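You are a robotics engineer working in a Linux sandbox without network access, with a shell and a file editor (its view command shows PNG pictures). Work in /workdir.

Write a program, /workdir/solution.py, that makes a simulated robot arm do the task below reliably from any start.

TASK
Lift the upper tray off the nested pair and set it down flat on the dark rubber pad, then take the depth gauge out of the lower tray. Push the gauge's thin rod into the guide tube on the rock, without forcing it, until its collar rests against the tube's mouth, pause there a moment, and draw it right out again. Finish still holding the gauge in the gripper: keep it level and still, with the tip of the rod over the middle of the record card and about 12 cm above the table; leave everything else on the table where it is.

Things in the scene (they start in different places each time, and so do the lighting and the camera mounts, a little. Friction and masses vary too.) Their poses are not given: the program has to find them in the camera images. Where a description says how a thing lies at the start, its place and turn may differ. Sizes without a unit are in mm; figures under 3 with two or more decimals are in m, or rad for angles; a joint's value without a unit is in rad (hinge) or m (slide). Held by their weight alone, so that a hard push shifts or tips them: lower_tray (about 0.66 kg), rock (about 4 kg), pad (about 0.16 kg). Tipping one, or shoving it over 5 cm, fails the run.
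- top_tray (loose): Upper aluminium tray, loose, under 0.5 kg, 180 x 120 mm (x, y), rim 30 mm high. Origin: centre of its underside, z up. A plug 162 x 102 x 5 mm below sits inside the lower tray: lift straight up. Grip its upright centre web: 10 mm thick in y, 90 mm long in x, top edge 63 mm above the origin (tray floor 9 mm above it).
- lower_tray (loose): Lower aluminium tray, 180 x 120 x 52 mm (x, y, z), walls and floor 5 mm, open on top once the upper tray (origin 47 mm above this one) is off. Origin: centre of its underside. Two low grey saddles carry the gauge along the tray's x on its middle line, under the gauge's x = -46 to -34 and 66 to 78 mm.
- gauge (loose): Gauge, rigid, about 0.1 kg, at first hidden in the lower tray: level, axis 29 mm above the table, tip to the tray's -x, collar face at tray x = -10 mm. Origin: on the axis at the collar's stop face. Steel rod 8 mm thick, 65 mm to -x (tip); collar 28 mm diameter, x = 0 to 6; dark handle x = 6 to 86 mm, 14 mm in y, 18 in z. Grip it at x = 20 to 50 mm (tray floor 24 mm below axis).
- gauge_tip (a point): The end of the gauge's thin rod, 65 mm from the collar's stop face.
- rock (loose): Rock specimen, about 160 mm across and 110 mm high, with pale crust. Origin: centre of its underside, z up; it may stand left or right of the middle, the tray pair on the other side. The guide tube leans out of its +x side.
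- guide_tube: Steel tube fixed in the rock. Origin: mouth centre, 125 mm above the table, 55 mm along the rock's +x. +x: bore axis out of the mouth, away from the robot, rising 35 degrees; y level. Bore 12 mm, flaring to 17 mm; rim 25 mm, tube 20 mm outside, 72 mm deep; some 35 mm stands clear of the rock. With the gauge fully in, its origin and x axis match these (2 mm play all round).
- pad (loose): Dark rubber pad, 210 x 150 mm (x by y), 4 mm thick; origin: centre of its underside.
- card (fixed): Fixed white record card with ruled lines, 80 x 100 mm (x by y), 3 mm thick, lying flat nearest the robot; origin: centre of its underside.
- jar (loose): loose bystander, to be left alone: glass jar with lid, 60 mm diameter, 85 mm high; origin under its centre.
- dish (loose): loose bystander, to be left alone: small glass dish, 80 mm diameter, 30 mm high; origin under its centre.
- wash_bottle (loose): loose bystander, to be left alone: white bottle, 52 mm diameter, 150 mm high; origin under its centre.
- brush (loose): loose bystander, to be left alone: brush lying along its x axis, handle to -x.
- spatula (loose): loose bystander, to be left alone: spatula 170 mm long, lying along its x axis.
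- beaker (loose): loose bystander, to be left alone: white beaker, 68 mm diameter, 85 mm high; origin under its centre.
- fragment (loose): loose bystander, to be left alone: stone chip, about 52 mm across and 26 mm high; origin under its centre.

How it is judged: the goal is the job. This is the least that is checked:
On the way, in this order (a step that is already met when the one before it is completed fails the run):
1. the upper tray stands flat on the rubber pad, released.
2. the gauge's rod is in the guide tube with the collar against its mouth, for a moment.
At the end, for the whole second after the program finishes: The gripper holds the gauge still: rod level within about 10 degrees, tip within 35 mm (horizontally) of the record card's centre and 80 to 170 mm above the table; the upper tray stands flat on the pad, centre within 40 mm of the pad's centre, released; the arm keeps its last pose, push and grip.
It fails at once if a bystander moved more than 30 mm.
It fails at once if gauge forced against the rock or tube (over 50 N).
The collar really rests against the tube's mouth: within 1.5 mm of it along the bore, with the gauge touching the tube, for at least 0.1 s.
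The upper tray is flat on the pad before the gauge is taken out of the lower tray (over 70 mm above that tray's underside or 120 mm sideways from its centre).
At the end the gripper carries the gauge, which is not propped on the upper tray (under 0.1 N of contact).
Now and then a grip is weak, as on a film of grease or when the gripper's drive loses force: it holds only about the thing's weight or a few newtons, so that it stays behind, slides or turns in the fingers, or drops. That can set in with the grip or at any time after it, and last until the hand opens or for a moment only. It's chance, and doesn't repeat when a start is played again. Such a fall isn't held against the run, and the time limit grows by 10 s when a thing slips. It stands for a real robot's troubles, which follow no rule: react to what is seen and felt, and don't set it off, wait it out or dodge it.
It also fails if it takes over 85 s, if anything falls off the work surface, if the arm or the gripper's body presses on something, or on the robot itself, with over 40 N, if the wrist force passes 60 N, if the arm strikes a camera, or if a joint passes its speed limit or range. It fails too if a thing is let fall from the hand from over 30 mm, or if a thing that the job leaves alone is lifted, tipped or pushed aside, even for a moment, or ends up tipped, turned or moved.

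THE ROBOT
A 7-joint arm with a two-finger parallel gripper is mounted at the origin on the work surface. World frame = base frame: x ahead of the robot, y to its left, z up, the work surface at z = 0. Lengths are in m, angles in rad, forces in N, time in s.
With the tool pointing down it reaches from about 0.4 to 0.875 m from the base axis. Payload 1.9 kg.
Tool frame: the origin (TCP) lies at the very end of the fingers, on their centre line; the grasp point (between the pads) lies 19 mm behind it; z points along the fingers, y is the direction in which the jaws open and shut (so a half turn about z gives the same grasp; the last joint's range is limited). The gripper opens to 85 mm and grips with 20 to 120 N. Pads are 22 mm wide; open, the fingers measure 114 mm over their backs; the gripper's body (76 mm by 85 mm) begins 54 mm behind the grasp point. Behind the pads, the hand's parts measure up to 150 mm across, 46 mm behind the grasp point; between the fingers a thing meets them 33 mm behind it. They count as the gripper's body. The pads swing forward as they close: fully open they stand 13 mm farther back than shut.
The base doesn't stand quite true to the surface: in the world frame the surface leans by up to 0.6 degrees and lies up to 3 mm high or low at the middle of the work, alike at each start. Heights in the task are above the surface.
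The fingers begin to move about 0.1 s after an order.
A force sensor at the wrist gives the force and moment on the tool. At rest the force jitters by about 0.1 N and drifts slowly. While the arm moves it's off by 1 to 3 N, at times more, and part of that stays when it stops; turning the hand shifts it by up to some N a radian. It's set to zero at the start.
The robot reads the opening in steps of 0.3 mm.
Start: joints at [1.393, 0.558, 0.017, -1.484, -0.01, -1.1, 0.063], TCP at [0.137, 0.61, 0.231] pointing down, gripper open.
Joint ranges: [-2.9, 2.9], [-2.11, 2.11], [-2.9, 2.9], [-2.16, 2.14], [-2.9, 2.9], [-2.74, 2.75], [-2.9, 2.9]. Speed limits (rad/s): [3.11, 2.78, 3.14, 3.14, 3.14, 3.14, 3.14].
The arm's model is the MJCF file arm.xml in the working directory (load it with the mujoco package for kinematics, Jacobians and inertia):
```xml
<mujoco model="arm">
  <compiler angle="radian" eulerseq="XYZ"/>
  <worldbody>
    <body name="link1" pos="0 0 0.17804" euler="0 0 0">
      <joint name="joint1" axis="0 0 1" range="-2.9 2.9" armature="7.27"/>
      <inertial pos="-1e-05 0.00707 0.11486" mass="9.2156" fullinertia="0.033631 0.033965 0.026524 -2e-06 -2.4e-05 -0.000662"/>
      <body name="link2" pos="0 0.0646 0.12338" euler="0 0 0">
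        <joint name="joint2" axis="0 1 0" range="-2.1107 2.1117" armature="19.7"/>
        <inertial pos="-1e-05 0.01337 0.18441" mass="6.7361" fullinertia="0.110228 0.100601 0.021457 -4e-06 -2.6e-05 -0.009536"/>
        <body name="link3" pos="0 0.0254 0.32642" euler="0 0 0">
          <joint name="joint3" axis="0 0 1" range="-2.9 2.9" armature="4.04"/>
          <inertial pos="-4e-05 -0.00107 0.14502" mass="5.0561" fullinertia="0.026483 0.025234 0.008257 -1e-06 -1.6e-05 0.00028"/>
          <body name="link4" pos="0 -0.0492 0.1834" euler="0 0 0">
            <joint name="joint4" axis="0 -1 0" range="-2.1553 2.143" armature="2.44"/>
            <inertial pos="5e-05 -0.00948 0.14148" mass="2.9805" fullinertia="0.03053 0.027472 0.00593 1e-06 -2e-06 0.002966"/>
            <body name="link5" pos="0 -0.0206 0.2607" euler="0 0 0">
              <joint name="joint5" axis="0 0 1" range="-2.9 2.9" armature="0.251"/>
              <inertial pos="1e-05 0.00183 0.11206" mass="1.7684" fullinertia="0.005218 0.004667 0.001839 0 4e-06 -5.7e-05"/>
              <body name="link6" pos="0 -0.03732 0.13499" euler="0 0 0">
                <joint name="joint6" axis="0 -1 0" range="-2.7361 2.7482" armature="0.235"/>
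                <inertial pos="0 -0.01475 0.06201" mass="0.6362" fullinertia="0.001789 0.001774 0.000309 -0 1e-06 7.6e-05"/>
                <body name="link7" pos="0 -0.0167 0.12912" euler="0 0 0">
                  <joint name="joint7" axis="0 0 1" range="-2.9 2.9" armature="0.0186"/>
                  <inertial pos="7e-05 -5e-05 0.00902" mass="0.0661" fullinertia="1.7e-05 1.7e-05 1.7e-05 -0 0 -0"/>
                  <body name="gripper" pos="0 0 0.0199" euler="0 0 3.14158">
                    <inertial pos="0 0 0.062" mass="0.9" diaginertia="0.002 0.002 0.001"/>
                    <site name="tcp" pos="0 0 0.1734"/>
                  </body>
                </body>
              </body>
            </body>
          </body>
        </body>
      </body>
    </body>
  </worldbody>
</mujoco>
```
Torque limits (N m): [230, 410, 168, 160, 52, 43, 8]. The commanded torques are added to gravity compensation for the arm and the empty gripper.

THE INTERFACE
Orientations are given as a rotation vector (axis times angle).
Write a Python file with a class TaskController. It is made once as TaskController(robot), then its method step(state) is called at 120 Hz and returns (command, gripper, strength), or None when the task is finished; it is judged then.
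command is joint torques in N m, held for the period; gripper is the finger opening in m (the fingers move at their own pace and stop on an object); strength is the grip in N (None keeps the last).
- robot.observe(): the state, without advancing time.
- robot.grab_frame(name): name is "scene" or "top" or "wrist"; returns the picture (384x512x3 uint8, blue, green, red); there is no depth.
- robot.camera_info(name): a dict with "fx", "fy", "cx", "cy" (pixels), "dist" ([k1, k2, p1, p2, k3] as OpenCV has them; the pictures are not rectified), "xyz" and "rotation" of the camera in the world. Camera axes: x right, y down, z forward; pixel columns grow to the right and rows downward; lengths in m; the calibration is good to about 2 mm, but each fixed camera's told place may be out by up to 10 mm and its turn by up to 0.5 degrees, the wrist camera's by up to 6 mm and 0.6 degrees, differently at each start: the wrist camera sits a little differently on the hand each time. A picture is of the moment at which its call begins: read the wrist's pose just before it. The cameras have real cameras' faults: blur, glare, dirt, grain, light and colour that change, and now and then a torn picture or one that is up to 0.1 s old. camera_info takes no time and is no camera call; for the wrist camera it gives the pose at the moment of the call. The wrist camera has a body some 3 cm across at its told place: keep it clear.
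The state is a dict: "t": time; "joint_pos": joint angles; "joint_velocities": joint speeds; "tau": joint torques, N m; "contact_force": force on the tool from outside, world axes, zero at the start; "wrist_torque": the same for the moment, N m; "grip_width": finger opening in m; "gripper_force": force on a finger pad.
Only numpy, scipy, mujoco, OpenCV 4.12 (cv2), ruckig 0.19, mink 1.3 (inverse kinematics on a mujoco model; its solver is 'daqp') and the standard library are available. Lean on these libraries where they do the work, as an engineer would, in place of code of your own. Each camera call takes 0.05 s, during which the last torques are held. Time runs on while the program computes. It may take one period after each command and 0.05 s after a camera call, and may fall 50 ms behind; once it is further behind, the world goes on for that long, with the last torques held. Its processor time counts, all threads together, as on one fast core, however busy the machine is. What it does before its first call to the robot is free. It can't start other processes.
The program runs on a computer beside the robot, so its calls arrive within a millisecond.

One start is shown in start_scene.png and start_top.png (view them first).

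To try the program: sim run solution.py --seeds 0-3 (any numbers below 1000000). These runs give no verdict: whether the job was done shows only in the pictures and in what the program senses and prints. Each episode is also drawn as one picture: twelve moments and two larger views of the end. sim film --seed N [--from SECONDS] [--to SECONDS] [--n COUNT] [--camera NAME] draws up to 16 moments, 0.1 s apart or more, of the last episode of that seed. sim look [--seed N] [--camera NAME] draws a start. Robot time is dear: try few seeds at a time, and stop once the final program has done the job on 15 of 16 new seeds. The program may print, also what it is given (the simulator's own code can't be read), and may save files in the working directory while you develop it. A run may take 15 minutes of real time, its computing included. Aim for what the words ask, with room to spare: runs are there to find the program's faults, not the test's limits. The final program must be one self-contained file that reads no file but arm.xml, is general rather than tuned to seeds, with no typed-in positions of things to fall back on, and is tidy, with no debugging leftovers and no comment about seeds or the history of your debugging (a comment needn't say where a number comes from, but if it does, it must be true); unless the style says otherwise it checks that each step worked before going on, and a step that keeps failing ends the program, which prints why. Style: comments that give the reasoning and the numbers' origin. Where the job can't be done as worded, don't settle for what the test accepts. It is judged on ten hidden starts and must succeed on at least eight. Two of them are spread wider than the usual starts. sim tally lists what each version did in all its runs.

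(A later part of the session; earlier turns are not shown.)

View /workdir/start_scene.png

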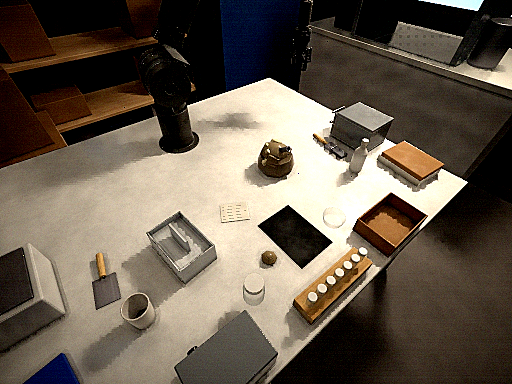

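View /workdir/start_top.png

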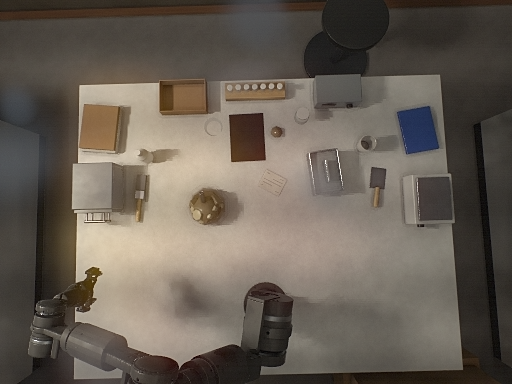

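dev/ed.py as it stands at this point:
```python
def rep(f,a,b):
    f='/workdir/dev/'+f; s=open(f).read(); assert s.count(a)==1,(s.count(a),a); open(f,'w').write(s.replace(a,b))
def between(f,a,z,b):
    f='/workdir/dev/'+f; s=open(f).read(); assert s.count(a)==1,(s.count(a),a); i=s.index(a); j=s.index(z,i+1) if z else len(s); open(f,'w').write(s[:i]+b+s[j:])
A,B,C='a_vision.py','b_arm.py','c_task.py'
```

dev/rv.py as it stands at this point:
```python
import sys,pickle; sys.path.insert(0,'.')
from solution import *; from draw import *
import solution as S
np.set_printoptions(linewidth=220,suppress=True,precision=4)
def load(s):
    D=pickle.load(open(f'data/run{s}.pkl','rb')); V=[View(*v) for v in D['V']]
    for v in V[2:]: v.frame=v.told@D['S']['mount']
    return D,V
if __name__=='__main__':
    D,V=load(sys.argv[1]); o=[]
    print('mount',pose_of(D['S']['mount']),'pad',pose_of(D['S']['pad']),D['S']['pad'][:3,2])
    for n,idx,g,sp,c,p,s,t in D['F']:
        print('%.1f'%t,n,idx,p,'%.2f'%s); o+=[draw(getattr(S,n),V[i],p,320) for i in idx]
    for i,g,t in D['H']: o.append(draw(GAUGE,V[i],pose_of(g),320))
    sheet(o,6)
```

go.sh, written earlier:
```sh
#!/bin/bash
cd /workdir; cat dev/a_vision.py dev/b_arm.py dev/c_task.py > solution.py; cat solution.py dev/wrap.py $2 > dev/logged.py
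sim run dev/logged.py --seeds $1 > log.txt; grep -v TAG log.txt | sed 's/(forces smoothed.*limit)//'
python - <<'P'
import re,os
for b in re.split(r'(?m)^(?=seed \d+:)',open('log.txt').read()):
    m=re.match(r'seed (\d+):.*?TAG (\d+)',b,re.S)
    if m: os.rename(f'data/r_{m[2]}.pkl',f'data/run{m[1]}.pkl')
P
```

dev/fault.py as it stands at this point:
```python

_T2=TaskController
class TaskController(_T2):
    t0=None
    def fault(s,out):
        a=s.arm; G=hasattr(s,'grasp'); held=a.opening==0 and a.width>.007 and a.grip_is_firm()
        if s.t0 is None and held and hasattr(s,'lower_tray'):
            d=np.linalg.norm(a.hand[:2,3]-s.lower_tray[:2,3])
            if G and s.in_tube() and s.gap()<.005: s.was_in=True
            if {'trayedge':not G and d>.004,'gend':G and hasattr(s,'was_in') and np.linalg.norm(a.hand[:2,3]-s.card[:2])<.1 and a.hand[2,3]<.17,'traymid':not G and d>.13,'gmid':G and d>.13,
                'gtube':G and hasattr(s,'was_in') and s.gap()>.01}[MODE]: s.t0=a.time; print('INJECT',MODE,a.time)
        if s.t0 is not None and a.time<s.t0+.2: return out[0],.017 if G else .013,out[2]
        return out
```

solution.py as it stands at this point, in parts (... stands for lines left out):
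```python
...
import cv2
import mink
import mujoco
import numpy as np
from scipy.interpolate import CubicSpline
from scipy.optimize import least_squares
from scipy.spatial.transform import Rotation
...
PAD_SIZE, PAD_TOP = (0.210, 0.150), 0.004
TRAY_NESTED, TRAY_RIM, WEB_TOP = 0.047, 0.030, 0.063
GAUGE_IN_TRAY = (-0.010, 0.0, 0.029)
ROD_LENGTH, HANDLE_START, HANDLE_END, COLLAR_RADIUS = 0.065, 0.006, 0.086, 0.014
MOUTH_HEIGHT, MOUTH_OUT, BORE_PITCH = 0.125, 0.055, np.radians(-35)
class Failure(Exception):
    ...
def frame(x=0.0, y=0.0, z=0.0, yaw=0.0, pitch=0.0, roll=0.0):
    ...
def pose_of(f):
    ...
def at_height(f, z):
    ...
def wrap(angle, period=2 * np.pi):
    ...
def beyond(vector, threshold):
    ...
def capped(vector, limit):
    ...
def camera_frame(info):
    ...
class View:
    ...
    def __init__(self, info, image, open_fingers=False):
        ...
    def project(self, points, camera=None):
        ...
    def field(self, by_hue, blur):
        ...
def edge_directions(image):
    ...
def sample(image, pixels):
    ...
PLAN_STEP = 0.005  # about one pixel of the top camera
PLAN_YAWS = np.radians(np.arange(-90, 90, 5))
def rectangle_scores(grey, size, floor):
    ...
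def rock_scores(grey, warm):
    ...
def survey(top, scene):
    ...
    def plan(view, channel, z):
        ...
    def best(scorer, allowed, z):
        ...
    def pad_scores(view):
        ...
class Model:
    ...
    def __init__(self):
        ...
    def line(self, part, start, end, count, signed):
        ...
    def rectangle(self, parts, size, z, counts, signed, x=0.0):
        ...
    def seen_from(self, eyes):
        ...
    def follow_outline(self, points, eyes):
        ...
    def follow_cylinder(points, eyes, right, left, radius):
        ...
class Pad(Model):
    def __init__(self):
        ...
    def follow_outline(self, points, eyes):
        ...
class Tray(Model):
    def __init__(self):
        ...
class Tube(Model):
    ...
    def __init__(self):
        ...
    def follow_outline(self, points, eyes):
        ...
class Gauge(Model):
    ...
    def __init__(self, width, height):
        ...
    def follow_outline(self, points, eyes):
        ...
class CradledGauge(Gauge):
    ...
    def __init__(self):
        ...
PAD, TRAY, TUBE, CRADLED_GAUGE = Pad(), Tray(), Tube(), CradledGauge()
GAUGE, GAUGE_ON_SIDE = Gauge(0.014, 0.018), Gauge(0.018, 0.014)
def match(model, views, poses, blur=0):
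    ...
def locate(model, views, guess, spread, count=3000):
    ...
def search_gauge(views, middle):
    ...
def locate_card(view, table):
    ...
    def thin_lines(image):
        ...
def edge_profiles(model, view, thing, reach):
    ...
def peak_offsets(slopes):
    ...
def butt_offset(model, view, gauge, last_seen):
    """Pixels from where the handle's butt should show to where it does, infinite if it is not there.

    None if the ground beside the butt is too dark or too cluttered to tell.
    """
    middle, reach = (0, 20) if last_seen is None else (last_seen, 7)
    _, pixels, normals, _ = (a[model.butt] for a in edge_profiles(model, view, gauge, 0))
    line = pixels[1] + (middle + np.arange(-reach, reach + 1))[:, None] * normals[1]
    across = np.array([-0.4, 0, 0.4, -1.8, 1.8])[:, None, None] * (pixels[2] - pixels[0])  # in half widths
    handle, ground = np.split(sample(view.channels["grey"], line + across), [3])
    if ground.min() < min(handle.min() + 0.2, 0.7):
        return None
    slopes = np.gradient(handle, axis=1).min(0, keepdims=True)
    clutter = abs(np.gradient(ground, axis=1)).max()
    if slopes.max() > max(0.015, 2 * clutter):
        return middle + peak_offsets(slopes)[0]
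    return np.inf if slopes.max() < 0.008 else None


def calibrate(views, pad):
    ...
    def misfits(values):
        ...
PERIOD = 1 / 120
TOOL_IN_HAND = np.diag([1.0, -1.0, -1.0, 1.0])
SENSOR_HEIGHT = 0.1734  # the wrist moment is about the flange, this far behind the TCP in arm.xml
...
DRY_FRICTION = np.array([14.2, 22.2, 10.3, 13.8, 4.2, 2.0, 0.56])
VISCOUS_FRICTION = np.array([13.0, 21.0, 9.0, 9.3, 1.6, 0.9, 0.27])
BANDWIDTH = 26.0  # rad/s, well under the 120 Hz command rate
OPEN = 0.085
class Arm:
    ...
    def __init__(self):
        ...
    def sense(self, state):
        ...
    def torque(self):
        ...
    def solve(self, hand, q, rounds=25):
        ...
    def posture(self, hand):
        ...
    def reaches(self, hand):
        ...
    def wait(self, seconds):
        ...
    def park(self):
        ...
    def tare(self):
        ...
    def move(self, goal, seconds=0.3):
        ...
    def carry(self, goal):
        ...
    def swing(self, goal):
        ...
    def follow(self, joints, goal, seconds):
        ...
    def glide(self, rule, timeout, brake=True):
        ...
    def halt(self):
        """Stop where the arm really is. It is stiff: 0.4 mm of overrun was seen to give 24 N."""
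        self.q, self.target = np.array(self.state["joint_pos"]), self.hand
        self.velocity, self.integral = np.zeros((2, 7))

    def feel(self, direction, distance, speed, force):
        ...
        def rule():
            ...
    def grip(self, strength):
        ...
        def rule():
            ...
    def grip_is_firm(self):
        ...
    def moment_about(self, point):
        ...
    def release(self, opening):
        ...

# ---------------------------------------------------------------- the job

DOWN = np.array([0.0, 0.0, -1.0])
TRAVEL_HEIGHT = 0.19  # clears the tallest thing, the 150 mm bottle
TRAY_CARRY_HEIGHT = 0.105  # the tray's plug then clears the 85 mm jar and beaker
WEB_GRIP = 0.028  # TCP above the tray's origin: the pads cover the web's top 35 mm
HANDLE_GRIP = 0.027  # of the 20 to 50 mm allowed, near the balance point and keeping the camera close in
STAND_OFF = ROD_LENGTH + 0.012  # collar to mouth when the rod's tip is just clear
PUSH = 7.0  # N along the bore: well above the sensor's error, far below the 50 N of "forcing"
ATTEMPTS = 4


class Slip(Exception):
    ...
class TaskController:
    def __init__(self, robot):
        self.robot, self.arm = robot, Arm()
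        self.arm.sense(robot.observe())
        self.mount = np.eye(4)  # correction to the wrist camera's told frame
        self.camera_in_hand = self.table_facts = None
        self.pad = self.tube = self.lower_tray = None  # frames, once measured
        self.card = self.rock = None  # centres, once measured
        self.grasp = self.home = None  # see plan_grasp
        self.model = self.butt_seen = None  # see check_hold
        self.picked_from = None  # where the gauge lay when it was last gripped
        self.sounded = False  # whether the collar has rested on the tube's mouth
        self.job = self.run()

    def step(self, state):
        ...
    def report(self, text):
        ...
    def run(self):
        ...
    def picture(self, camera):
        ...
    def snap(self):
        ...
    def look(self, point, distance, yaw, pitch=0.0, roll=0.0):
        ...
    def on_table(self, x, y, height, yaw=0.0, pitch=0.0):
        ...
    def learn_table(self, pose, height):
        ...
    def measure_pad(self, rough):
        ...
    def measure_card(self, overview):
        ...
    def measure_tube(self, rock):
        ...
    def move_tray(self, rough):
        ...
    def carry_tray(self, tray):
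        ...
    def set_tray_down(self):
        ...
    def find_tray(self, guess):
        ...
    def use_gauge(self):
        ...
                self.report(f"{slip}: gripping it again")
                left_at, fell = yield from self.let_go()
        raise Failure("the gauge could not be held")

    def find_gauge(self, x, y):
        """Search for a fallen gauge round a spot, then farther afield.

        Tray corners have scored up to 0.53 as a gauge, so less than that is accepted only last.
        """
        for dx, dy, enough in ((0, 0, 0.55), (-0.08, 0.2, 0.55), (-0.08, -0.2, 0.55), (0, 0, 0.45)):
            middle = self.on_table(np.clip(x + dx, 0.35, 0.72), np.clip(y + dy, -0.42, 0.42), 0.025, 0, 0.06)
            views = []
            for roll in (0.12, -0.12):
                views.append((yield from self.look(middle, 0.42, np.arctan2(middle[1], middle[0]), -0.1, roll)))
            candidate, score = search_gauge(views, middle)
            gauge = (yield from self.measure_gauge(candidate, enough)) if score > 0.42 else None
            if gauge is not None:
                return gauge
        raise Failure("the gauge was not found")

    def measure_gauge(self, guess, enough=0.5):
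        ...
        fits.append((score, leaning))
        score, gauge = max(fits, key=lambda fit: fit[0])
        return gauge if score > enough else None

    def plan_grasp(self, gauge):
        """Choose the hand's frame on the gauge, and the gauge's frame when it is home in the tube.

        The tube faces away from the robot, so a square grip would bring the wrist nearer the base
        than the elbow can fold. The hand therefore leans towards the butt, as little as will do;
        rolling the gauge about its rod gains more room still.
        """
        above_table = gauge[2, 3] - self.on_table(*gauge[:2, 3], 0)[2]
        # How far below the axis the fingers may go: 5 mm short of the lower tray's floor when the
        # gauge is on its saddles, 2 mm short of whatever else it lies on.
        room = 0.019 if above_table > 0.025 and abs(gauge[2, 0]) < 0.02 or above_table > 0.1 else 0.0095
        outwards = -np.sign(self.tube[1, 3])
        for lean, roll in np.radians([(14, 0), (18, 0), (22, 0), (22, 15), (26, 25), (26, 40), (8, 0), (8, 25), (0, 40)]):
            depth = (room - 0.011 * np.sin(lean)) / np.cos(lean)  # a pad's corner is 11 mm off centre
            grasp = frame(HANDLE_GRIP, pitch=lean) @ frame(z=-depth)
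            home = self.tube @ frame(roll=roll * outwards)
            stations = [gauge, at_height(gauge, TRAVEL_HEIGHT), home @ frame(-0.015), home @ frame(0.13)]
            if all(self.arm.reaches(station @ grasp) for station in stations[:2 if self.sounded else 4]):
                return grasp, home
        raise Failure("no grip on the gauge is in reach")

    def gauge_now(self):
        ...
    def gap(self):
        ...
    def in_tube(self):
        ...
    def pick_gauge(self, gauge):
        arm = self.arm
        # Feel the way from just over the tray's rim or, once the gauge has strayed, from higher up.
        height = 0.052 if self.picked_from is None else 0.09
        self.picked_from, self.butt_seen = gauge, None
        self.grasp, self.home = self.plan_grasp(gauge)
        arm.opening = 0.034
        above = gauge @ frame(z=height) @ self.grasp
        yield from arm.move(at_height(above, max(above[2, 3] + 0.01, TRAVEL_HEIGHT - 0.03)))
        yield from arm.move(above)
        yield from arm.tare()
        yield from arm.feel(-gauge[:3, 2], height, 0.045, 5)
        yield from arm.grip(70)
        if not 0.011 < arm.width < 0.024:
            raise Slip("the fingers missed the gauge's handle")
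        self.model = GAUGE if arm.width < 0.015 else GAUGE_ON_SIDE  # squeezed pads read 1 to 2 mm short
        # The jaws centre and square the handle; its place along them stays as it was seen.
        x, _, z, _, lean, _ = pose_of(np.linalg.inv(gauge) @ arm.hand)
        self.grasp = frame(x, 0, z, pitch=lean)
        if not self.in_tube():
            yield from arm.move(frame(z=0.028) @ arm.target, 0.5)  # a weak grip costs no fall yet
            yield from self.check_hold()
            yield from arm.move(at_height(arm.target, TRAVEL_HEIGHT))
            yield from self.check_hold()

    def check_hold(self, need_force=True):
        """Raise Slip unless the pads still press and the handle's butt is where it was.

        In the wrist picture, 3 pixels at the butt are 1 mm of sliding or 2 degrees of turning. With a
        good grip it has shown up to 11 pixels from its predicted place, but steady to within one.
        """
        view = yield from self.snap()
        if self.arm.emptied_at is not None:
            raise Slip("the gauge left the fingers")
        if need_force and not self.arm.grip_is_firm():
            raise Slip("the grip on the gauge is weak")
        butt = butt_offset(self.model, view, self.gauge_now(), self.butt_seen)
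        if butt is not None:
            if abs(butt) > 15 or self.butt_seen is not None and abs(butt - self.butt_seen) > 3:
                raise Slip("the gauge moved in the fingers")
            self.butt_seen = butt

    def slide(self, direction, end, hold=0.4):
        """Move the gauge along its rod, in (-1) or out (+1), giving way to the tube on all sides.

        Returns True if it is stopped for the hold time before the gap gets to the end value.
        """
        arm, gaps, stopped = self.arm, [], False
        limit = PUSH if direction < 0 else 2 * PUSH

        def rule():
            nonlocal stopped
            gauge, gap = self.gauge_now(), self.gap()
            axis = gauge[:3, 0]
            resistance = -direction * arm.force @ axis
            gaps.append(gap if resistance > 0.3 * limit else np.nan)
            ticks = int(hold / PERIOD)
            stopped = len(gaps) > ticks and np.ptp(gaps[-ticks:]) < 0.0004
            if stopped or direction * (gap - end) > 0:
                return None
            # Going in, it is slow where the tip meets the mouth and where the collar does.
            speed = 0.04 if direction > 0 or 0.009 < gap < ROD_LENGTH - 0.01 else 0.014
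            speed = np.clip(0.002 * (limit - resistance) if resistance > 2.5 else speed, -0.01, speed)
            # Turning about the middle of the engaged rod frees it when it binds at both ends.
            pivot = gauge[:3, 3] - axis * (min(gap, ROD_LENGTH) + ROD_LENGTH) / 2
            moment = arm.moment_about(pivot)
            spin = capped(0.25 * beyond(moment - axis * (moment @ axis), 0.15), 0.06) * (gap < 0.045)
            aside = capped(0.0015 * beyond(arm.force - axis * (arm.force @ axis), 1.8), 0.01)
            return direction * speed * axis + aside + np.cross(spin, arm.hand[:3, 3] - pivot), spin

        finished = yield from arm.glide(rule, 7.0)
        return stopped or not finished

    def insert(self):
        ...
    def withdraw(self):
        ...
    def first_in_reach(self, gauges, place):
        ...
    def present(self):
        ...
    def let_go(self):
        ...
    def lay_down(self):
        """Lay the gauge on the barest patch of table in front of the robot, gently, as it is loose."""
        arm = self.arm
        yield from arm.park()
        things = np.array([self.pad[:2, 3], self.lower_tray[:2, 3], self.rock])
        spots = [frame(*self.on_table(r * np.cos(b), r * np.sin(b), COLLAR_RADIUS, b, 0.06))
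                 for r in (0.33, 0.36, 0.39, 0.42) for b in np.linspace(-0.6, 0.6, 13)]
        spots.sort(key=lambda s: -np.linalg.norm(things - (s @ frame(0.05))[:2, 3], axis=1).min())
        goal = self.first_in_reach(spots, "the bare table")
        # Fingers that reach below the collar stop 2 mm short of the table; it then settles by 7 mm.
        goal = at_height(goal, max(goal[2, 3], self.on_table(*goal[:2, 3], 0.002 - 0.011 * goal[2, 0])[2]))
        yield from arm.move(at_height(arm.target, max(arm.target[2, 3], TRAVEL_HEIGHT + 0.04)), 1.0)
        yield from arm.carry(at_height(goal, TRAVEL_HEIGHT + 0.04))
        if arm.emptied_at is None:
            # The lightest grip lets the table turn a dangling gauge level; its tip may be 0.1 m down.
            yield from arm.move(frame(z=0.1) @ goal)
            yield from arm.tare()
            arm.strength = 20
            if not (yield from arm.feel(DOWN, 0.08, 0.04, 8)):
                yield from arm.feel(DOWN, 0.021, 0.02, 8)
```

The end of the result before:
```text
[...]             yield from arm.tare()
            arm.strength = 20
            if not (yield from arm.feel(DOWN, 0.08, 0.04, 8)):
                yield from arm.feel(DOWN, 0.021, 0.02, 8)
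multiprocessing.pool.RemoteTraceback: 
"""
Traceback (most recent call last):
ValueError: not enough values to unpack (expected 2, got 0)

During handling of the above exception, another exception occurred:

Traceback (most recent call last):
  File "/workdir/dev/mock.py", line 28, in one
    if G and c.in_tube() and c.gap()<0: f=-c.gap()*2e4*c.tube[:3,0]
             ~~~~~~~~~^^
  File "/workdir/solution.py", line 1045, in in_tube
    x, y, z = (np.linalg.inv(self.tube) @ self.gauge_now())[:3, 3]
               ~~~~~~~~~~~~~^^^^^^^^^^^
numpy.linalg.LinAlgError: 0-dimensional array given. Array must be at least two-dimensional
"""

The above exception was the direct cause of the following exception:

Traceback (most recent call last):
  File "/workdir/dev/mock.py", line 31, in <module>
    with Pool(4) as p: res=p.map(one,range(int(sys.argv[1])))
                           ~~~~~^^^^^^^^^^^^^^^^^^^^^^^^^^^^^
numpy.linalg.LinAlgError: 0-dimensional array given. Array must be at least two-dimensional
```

```bash
cd /workdir/dev; sed -i "s/hasattr(\([cs]\),'grasp')/(\1.grasp is not None)/g; s/hasattr(s,'lower_tray')/(s.lower_tray is not None)/" mock.py wrap.py fault.py; python - <<'E'
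from ed import *
rep(B,'It is stiff: 0.4 mm of overrun was seen to give 24 N.','It is stiff: braking smoothly from 12 mm/s in contact gave 24 N.')
rep(C,'near the balance point and keeping the camera close in','near the collar: the camera then overhangs the tray less')
rep(C,'''        In the wrist picture, 3 pixels at the butt are 1 mm of sliding or 2 degrees of turning. With a
        good grip''','''        In the wrist picture, 3 pixels at the butt are about 1 mm of sliding or 2 degrees of turning.
        With a good grip''')
rep(C,'Tray corners have scored up to 0.53 as a gauge, so less than that is accepted only last.','A tray\'s corner can score 0.5 as a gauge, so a middling score is accepted only last.')
between(C,'        The tube faces away from the robot, so a square','        """\n        above_table','''        The tube faces away from the robot, so a square grip would straighten the wrist there, or
        bring it nearer the base than the elbow can fold. The hand therefore leans towards the butt;
        rolling the gauge about its rod gains more room still. The small leans are a last resort,
        for a gauge that cannot be reached otherwise.
''')
rep(C,'(22, 15), (26, 25), (26, 40), (8, 0),','(22, 15), (26, 25), (26, 40),\n                                      (8, 0),')
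rep(C,'settles by 7 mm','settles by some 7 mm')
E
cd ..; cat dev/a_vision.py dev/b_arm.py dev/c_task.py > solution.py; python dev/mock.py 16 | tail -4; sim run solution.py --seeds 100-107 | sed 's/(forces smoothed.*limit)//'
```

```text
[47.35 50.55 51.5 ] (array([14, 18, 22]), array([14,  1,  1]))
seed 100: ran (48.4 s, 1.05 s of it while the program computed)
  peaks : {'wrist_N': 8.93, 'joint_speed': 0.68}
  printed:
     25.6 s  tray on the pad, 2 mm off its centre
     41.6 s  collar on the mouth, +1.1 mm from where the camera put it
     47.1 s  done
seed 101: ran (48.54 s, 1.04 s of it while the program computed)
  peaks : {'wrist_N': 8.93, 'joint_speed': 0.68}
  printed:
     24.2 s  tray on the pad, 2 mm off its centre
     40.1 s  collar on the mouth, +2.9 mm from where the camera put it
     47.2 s  done
seed 102: ran (49.22 s, 1.02 s of it while the program computed)
  peaks : {'wrist_N': 10.17, 'joint_speed': 0.68}
  printed:
     25.7 s  tray on the pad, 1 mm off its centre
     42.0 s  collar on the mouth, +0.8 mm from where the camera put it
     47.9 s  done
seed 103: ran (50.49 s, 1.1 s of it while the program computed)
  peaks : {'wrist_N': 10.61, 'joint_speed': 0.69}
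  printed:
     25.6 s  tray on the pad, 1 mm off its centre
     42.7 s  collar on the mouth, +2.7 mm from where the camera put it
     49.2 s  done
seed 104: ran (50.6 s, 1.73 s of it while the program computed)
  peaks : {'wrist_N': 10.91, 'joint_speed': 0.68}
  printed:
     27.8 s  tray on the pad, 1 mm off its centre
     43.8 s  collar on the mouth, +1.9 mm from where the camera put it
     49.3 s  done
seed 105: stopped at 105.01 s: out of time (105.01 s, 1.83 s of it while the program computed)
  peaks : {'wrist_N': 16.1, 'joint_speed': 0.68}
  printed:
     26.0 s  tray on the pad, 1 mm off its centre
     40.5 s  the rod stopped 64 mm short
     43.0 s  the rod stopped 65 mm short
     49.3 s  collar on the mouth, +0.8 mm from where the camera put it
     56.7 s  the gauge moved in the fingers: gripping it again
     76.3 s  the gauge moved in the fingers: gripping it again
     92.0 s  the gauge left the fingers: gripping it again
    104.8 s  the gauge moved in the fingers: gripping it again
seed 106: ran (47.18 s, 1.16 s of it while the program computed)
  peaks : {'wrist_N': 7.23, 'joint_speed': 0.69}
  printed:
     25.1 s  tray on the pad, 1 mm off its centre
     40.6 s  collar on the mouth, +1.9 mm from where the camera put it
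     45.9 s  done
seed 107: ran (47.79 s, 1.07 s of it while the program computed)
  peaks : {'wrist_N': 8.74, 'joint_speed': 0.68}
  printed:
     25.4 s  tray on the pad, 0 mm off its centre
     41.4 s  collar on the mouth, +1.6 mm from where the camera put it
     46.5 s  done
seed 100 drawn, picture: /workdir/pics/film_53_100.png
seed 101 drawn, picture: /workdir/pics/film_53_101.png
seed 102 drawn, picture: /workdir/pics/film_53_102.png
seed 103 drawn, picture: /workdir/pics/film_53_103.png
seed 104 drawn, picture: /workdir/pics/film_53_104.png
seed 105 drawn, picture: /workdir/pics/film_53_105.png
seed 106 drawn, picture: /workdir/pics/film_53_106.png
seed 107 drawn, picture: /workdir/pics/film_53_107.png
8 run
```

```bash
cd /workdir; sim film --seed 105 --from 32 --to 77 --n 16 --camera wrist; cp $(ls -t pics/part*|head -1) m1.png;  sim film --seed 105 --from 75 --to 105 --n 16 --camera wrist; cp $(ls -t pics/part*|head -1) m2.png; bash dev/go.sh 105; python dev/rv.py 105
```

View /workdir/m1.png

View /workdir/m2.png

View /workdir/m.png

```text
picture: /workdir/pics/part_1_105.png
picture: /workdir/pics/part_2_105.png
seed 105: stopped at 85.00 s: out of time (85.0 s, 1.55 s of it while the program computed)
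  peaks : {'wrist_N': 12.53, 'joint_speed': 0.68}
  printed:
    card (array([0.4055, 0.1255, 0.002 ]), 0.5056166052818298)
     25.9 s  tray on the pad, 1 mm off its centre
     32.5 s  the grip on the gauge is weak: gripping it again
    b None b 1.0 b 0.8 b 0.8  53.2 s  collar on the mouth, +0.9 mm from where the camera put it
    b 0.7 b None b inf  60.6 s  the gauge moved in the fingers: gripping it again
    b 1.6 b 2.3 b None b inf  80.4 s  the gauge moved in the fingers: gripping it again
seed 105 drawn, picture: /workdir/pics/film_54_105.png
1 run
mount [-0.0046  0.0002  0.0005  0.01   -0.0005 -0.0024] pad [ 0.5706  0.0867 -0.0021  0.0404  0.0049  0.0057] [ 0.0052 -0.0055  1.    ]
8.0 PAD [5] [0.5664 0.0845 0.     0.0517 0.     0.    ] 0.84
10.8 TUBE [6] [ 0.5871 -0.4097  0.1202  0.0299 -0.6057  0.0066] 0.38
11.8 TUBE [6, 7] [ 0.5874 -0.4091  0.1246  0.018  -0.6057  0.0066] 0.39
13.0 TUBE [6, 7, 8] [ 0.5873 -0.4089  0.124   0.0247 -0.6057  0.0066] 0.35
13.0 TUBE [6, 7, 8] [ 0.5873 -0.4088  0.124   0.0271 -0.6058  0.0068] 0.35
16.1 TRAY [9, 10] [ 0.4126  0.4072  0.0458 -0.099   0.0049 -0.0009] 0.64
25.9 TRAY [11] [0.5708 0.0875 0.0017 0.041  0.0049 0.0057] 0.80
28.2 CRADLED_GAUGE [12, 13] [ 0.4011  0.4083  0.0287 -0.0965  0.0047 -0.0011] 0.58
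37.1 CRADLED_GAUGE [15, 16] [ 0.4016  0.4086  0.0284 -0.0996  0.0047 -0.0011] 0.57
37.1 GAUGE [15, 16] [ 0.3993  0.4036  0.0197 -0.1522  0.0672 -0.0011] 0.48
37.1 GAUGE_ON_SIDE [15, 16] [ 0.399   0.4023  0.0166 -0.1618  0.0922 -0.0011] 0.48
37.1 GAUGE [15, 16] [ 0.4005  0.3952  0.0089  0.0117 -0.1707 -0.0011] 0.51
71.1 GAUGE [24, 25] [ 0.3032 -0.1279  0.014  -0.4261  0.0666 -0.0025] 0.70
71.1 GAUGE_ON_SIDE [24, 25] [ 0.3043 -0.1268  0.0175 -0.4522  0.0916 -0.0025] 0.70
71.1 GAUGE [24, 25] [ 0.3035 -0.128   0.0144 -0.4242  0.0422 -0.0025] 0.70
```

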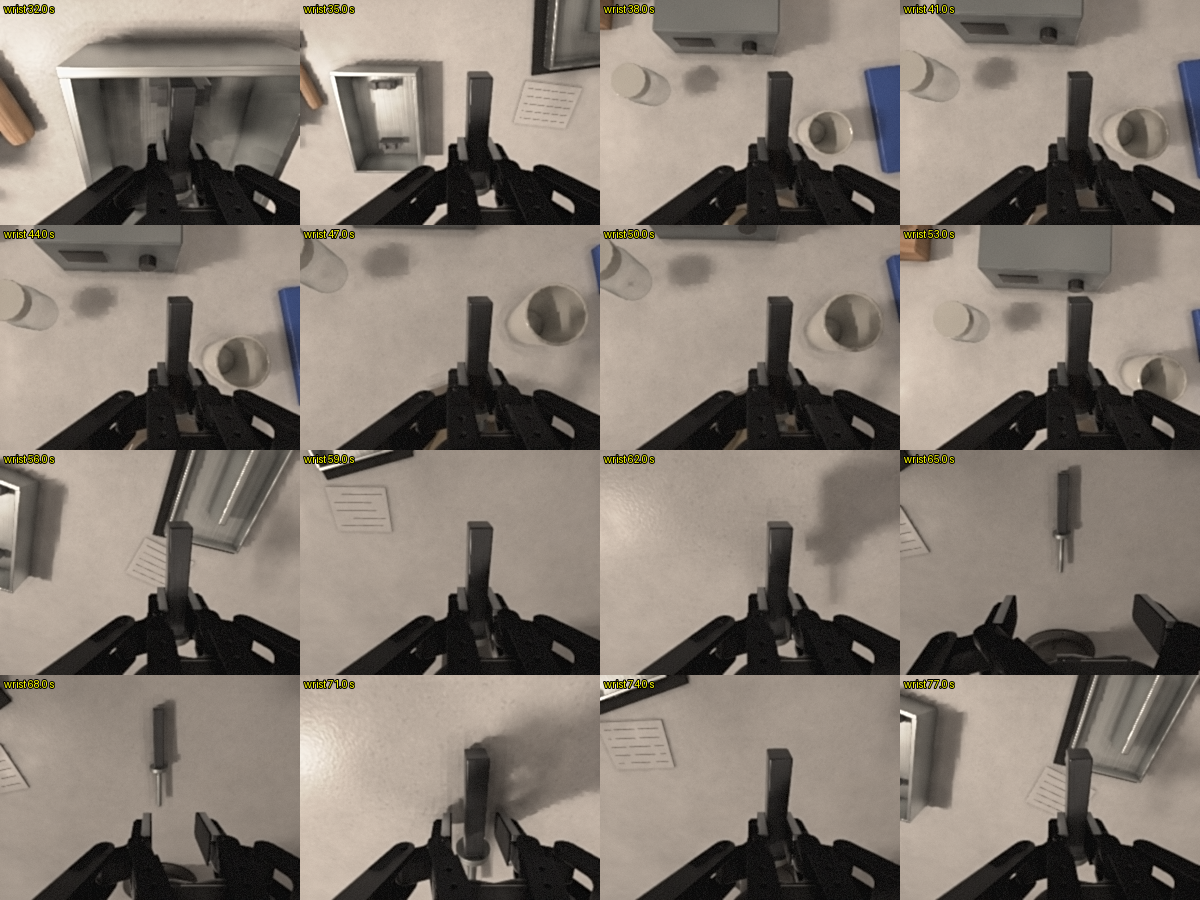

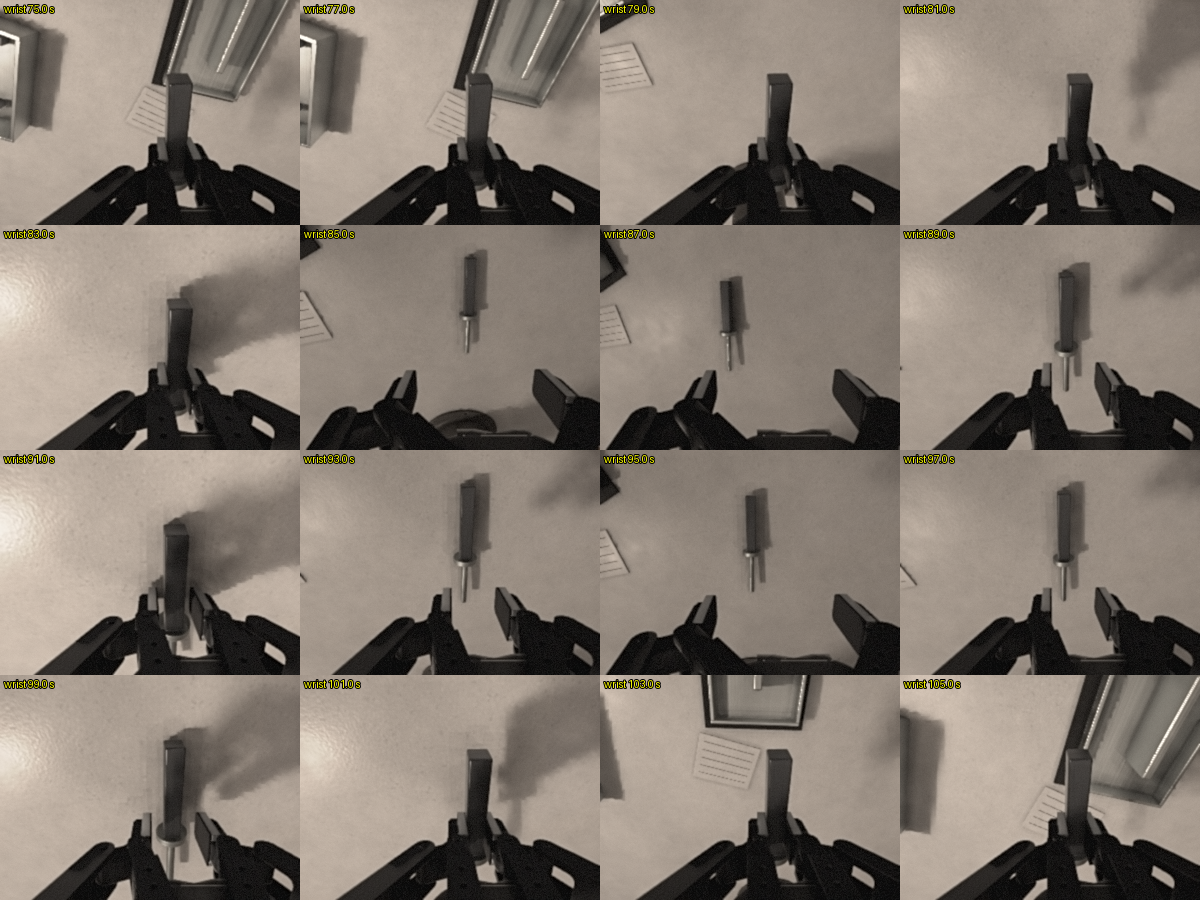

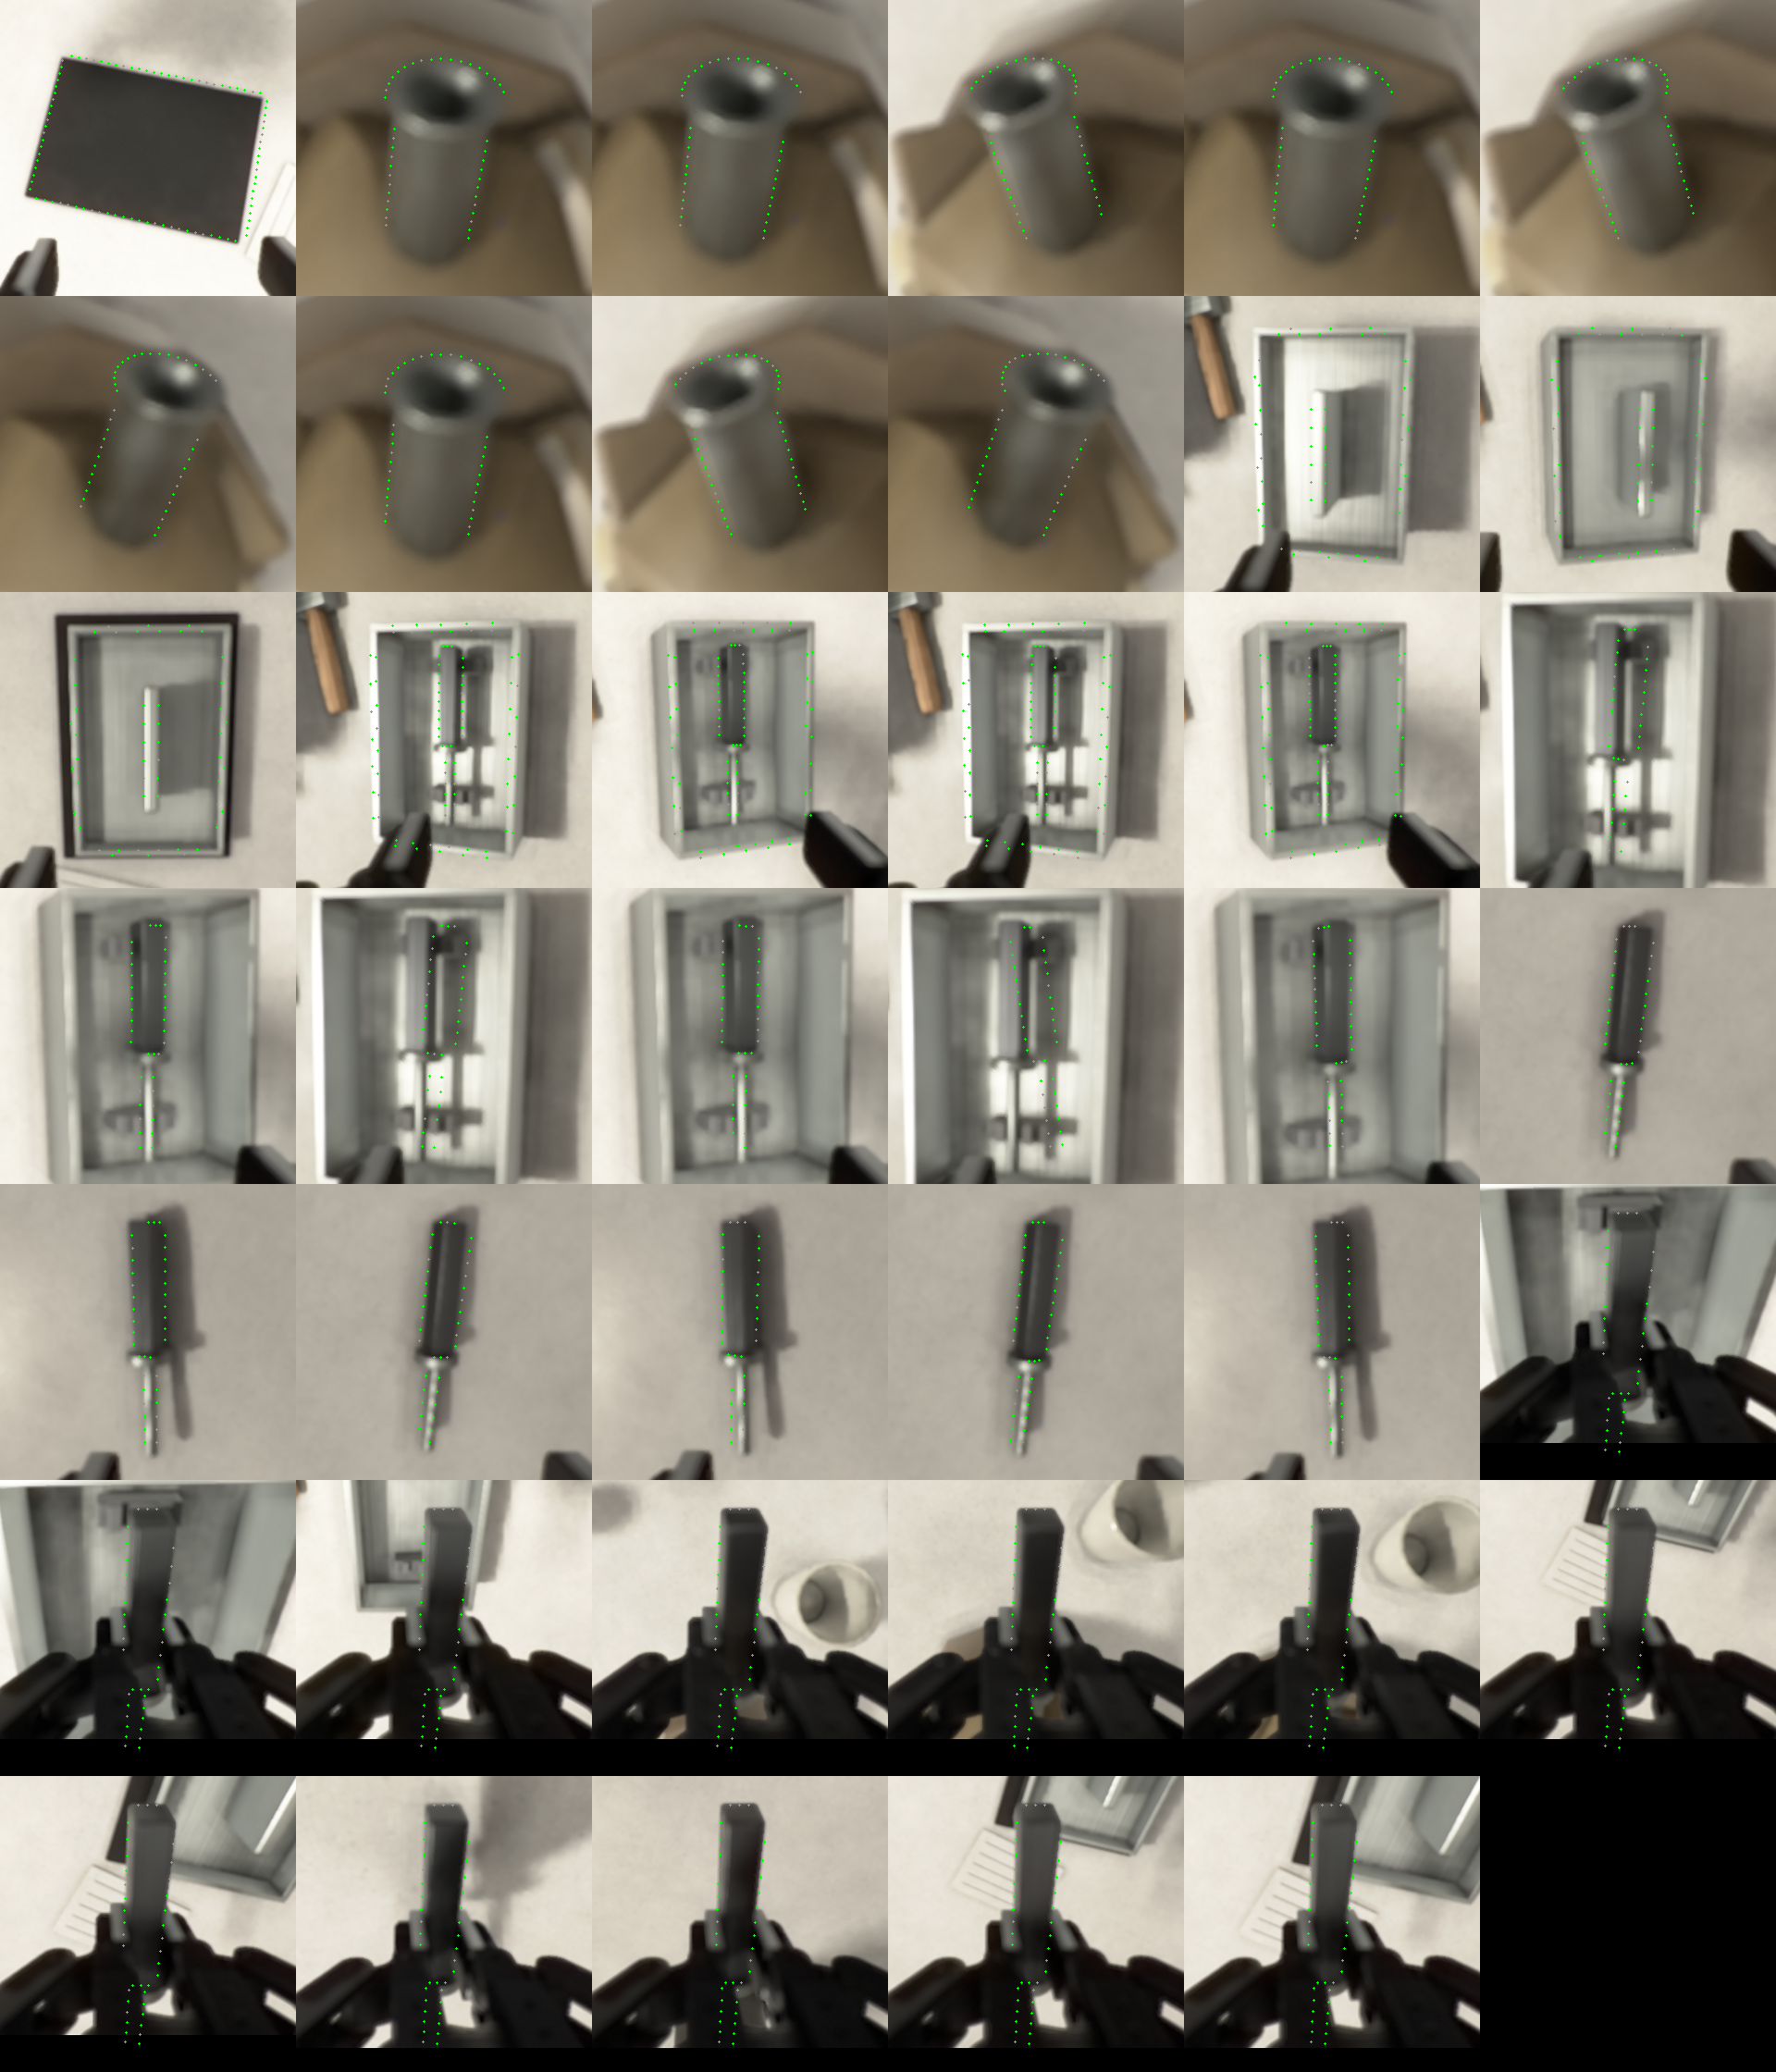

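```bash
cd /workdir/dev; python - <<'E'
from ed import *
rep(A,'''    slopes = np.gradient(handle, axis=1).min(0, keepdims=True)
    clutter = abs(np.gradient(ground, axis=1)).max()
    if slopes.max() > max(0.015, 2 * clutter):
        return middle + peak_offsets(slopes)[0]
    return np.inf if slopes.max() < 0.008 else None
''','''    slopes, clutter = np.gradient(handle, axis=1), abs(np.gradient(ground, axis=1)).max()
    full_width = slopes.min(0, keepdims=True)
    if full_width.max() > max(0.015, 2 * clutter):
        return middle + peak_offsets(full_width)[0]
    return np.inf if abs(slopes).max() < 0.012 else None  # something dark may lie behind part of it
''')
between(C,'    def check_hold(','    def slide(','''    def check_grip(self, need_force=True):
        if self.arm.emptied_at is not None:
            raise Slip("the gauge left the fingers")
        if need_force and not self.arm.grip_is_firm():
            raise Slip("the grip on the gauge is weak")

    def butt_moved(self):
        """Whether the wrist camera shows the handle's butt to have left its place.

        There 3 pixels are about 1 mm of sliding or 2 degrees of turning. With a good grip it has
        shown up to 11 pixels from its predicted place, but steady to about one.
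        """
        view = yield from self.snap()
        butt = butt_offset(self.model, view, self.gauge_now(), self.butt_seen)
        if butt is None:
            return False
        if abs(butt) > 15 or self.butt_seen is not None and abs(butt - self.butt_seen) > 3:
            return True
        self.butt_seen = butt
        return False

    def check_hold(self, need_force=True, in_free_air=False):
        """Raise Slip unless the pads still press and the gauge is where it was in the fingers."""
        moved = yield from self.butt_moved()
        self.check_grip(need_force)
        if moved and in_free_air:  # a new grip is dear here, so look again against different ground
            place = self.arm.target
            yield from self.arm.move(place @ frame(y=0.015), 0.5)
            moved = yield from self.butt_moved()
            yield from self.arm.move(place, 0.5)
            self.check_grip(need_force)
        if moved:
            raise Slip("the gauge moved in the fingers")

''')
rep(C,'''no fall yet
            yield from self.check_hold()
            yield from arm.move(at_height(arm.target, TRAVEL_HEIGHT))
            yield from self.check_hold()''','''no fall yet
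            yield from arm.wait(0.15)
            self.check_grip()
            yield from arm.move(at_height(arm.target, TRAVEL_HEIGHT))
            yield from self.check_hold(in_free_air=True)''')
rep(C,'''        yield from self.check_hold()
        yield from self.arm.move(goal, 0.7)
        yield from self.check_hold()
        yield from self.arm.wait(0.1)
''','''        yield from self.check_hold(in_free_air=True)
        yield from self.arm.move(goal, 0.7)
        yield from self.check_hold(in_free_air=True)
        yield from self.arm.wait(0.1)
        self.check_grip()
''')
rep(C,'# see check_hold','# see butt_moved')
E
cd ..; cat dev/a_vision.py dev/b_arm.py dev/c_task.py > solution.py; cat > dev/t11.py <<'E'
from rv import *
f=lambda r:[x if x is None else round(float(x),1) for x in r]
for s,ref in ((2,.6),(14,-6),(15,-4),(17,-4),(30,-10),(32,-3),(34,-5),(35,-2),(105,1)):
    D,V=load(s); print(s,f([butt_offset(GAUGE,V[i],g,ref) for i,g,t in D['H']]),'| as if shifted',f([butt_offset(GAUGE,V[i],g,ref+d) for i,g,t in D['H'][2:4] for d in (-14,14)]))
E
python dev/t11.py; sim run solution.py --seeds 200-207 | sed 's/(forces smoothed.*limit)//'
```

```text
2 [None, None, 0.6, 0.6, 0.6, None, 0.6] | as if shifted [None, inf, None, inf]
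14 [None, None, -6.3, -6.3, -5.9, None] | as if shifted [None, inf, None, inf]
15 [None, -4.4, -4.3, -4.5, -4.2, -4.4] | as if shifted [inf, inf, inf, inf]
17 [None, -4.2, -4.0, -4.2, -3.9, None] | as if shifted [inf, inf, inf, inf]
30 [None, -10.4, -10.4, -10.4, -9.9, -10.2] | as if shifted [inf, inf, None, None]
32 [None, -3.0, -2.8, inf, 3.6, 3.6, 3.6] | as if shifted [None, None, None, inf]
34 [None, -5.4, -5.5, -5.4, -5.5, -5.5, -5.5, -5.5, -5.4, -5.4, -5.5] | as if shifted [None, inf, inf, inf]
35 [None, -2.2, None, -2.5, None, -2.4, None, -4.5, -3.6, -3.5, -3.8] | as if shifted [inf, inf, inf, None]
105 [None, None, 1.0, 0.8, 0.8, 0.8, None, None, 1.6, 2.3, None, None] | as if shifted [inf, None, None, inf]
seed 200: ran (50.87 s, 1.02 s of it while the program computed)
  peaks : {'wrist_N': 10.68, 'joint_speed': 0.68}
  printed:
     25.3 s  tray on the pad, 1 mm off its centre
     42.2 s  collar on the mouth, -0.6 mm from where the camera put it
     49.6 s  done
seed 201: ran (46.04 s, 1.07 s of it while the program computed)
  peaks : {'wrist_N': 7.38, 'joint_speed': 0.68}
  printed:
     24.4 s  tray on the pad, 0 mm off its centre
     39.5 s  collar on the mouth, +0.3 mm from where the camera put it
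     44.7 s  done
seed 202: ran (48.12 s, 1.06 s of it while the program computed)
  peaks : {'wrist_N': 8.24, 'joint_speed': 0.68}
  printed:
     25.5 s  tray on the pad, 3 mm off its centre
     41.6 s  collar on the mouth, +3.2 mm from where the camera put it
     46.8 s  done
seed 203: ran (49.29 s, 1.16 s of it while the program computed)
  peaks : {'wrist_N': 9.13, 'joint_speed': 0.68}
  printed:
     25.5 s  tray on the pad, 1 mm off its centre
     42.0 s  collar on the mouth, +0.6 mm from where the camera put it
     48.0 s  done
seed 204: ran (50.18 s, 1.04 s of it while the program computed)
  peaks : {'wrist_N': 7.46, 'joint_speed': 0.68}
  printed:
     25.5 s  tray on the pad, 1 mm off its centre
     41.7 s  collar on the mouth, +1.6 mm from where the camera put it
     48.9 s  done
seed 205: ran (57.63 s, 1.07 s of it while the program computed)
  peaks : {'wrist_N': 11.17, 'joint_speed': 0.68}
  printed:
     25.9 s  tray on the pad, 2 mm off its centre
     42.3 s  the collar met no stop: gripping it again
     50.4 s  collar on the mouth, +0.5 mm from where the camera put it
     56.3 s  done
seed 206: ran (48.68 s, 1.06 s of it while the program computed)
  peaks : {'wrist_N': 7.71, 'joint_speed': 0.68}
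  printed:
     25.5 s  tray on the pad, 1 mm off its centre
     41.1 s  collar on the mouth, +1.2 mm from where the camera put it
     47.4 s  done
seed 207: ran (49.99 s, 1.06 s of it while the program computed)
  peaks : {'wrist_N': 9.72, 'joint_speed': 0.68}
  printed:
     26.5 s  tray on the pad, 1 mm off its centre
     43.0 s  collar on the mouth, +0.6 mm from where the camera put it
     48.7 s  done
seed 200 drawn, picture: /workdir/pics/film_62_200.png
seed 201 drawn, picture: /workdir/pics/film_62_201.png
seed 202 drawn, picture: /workdir/pics/film_62_202.png
seed 203 drawn, picture: /workdir/pics/film_62_203.png
seed 204 drawn, picture: /workdir/pics/film_62_204.png
seed 205 drawn, picture: /workdir/pics/film_62_205.png
seed 206 drawn, picture: /workdir/pics/film_62_206.png
seed 207 drawn, picture: /workdir/pics/film_62_207.png
8 run
```

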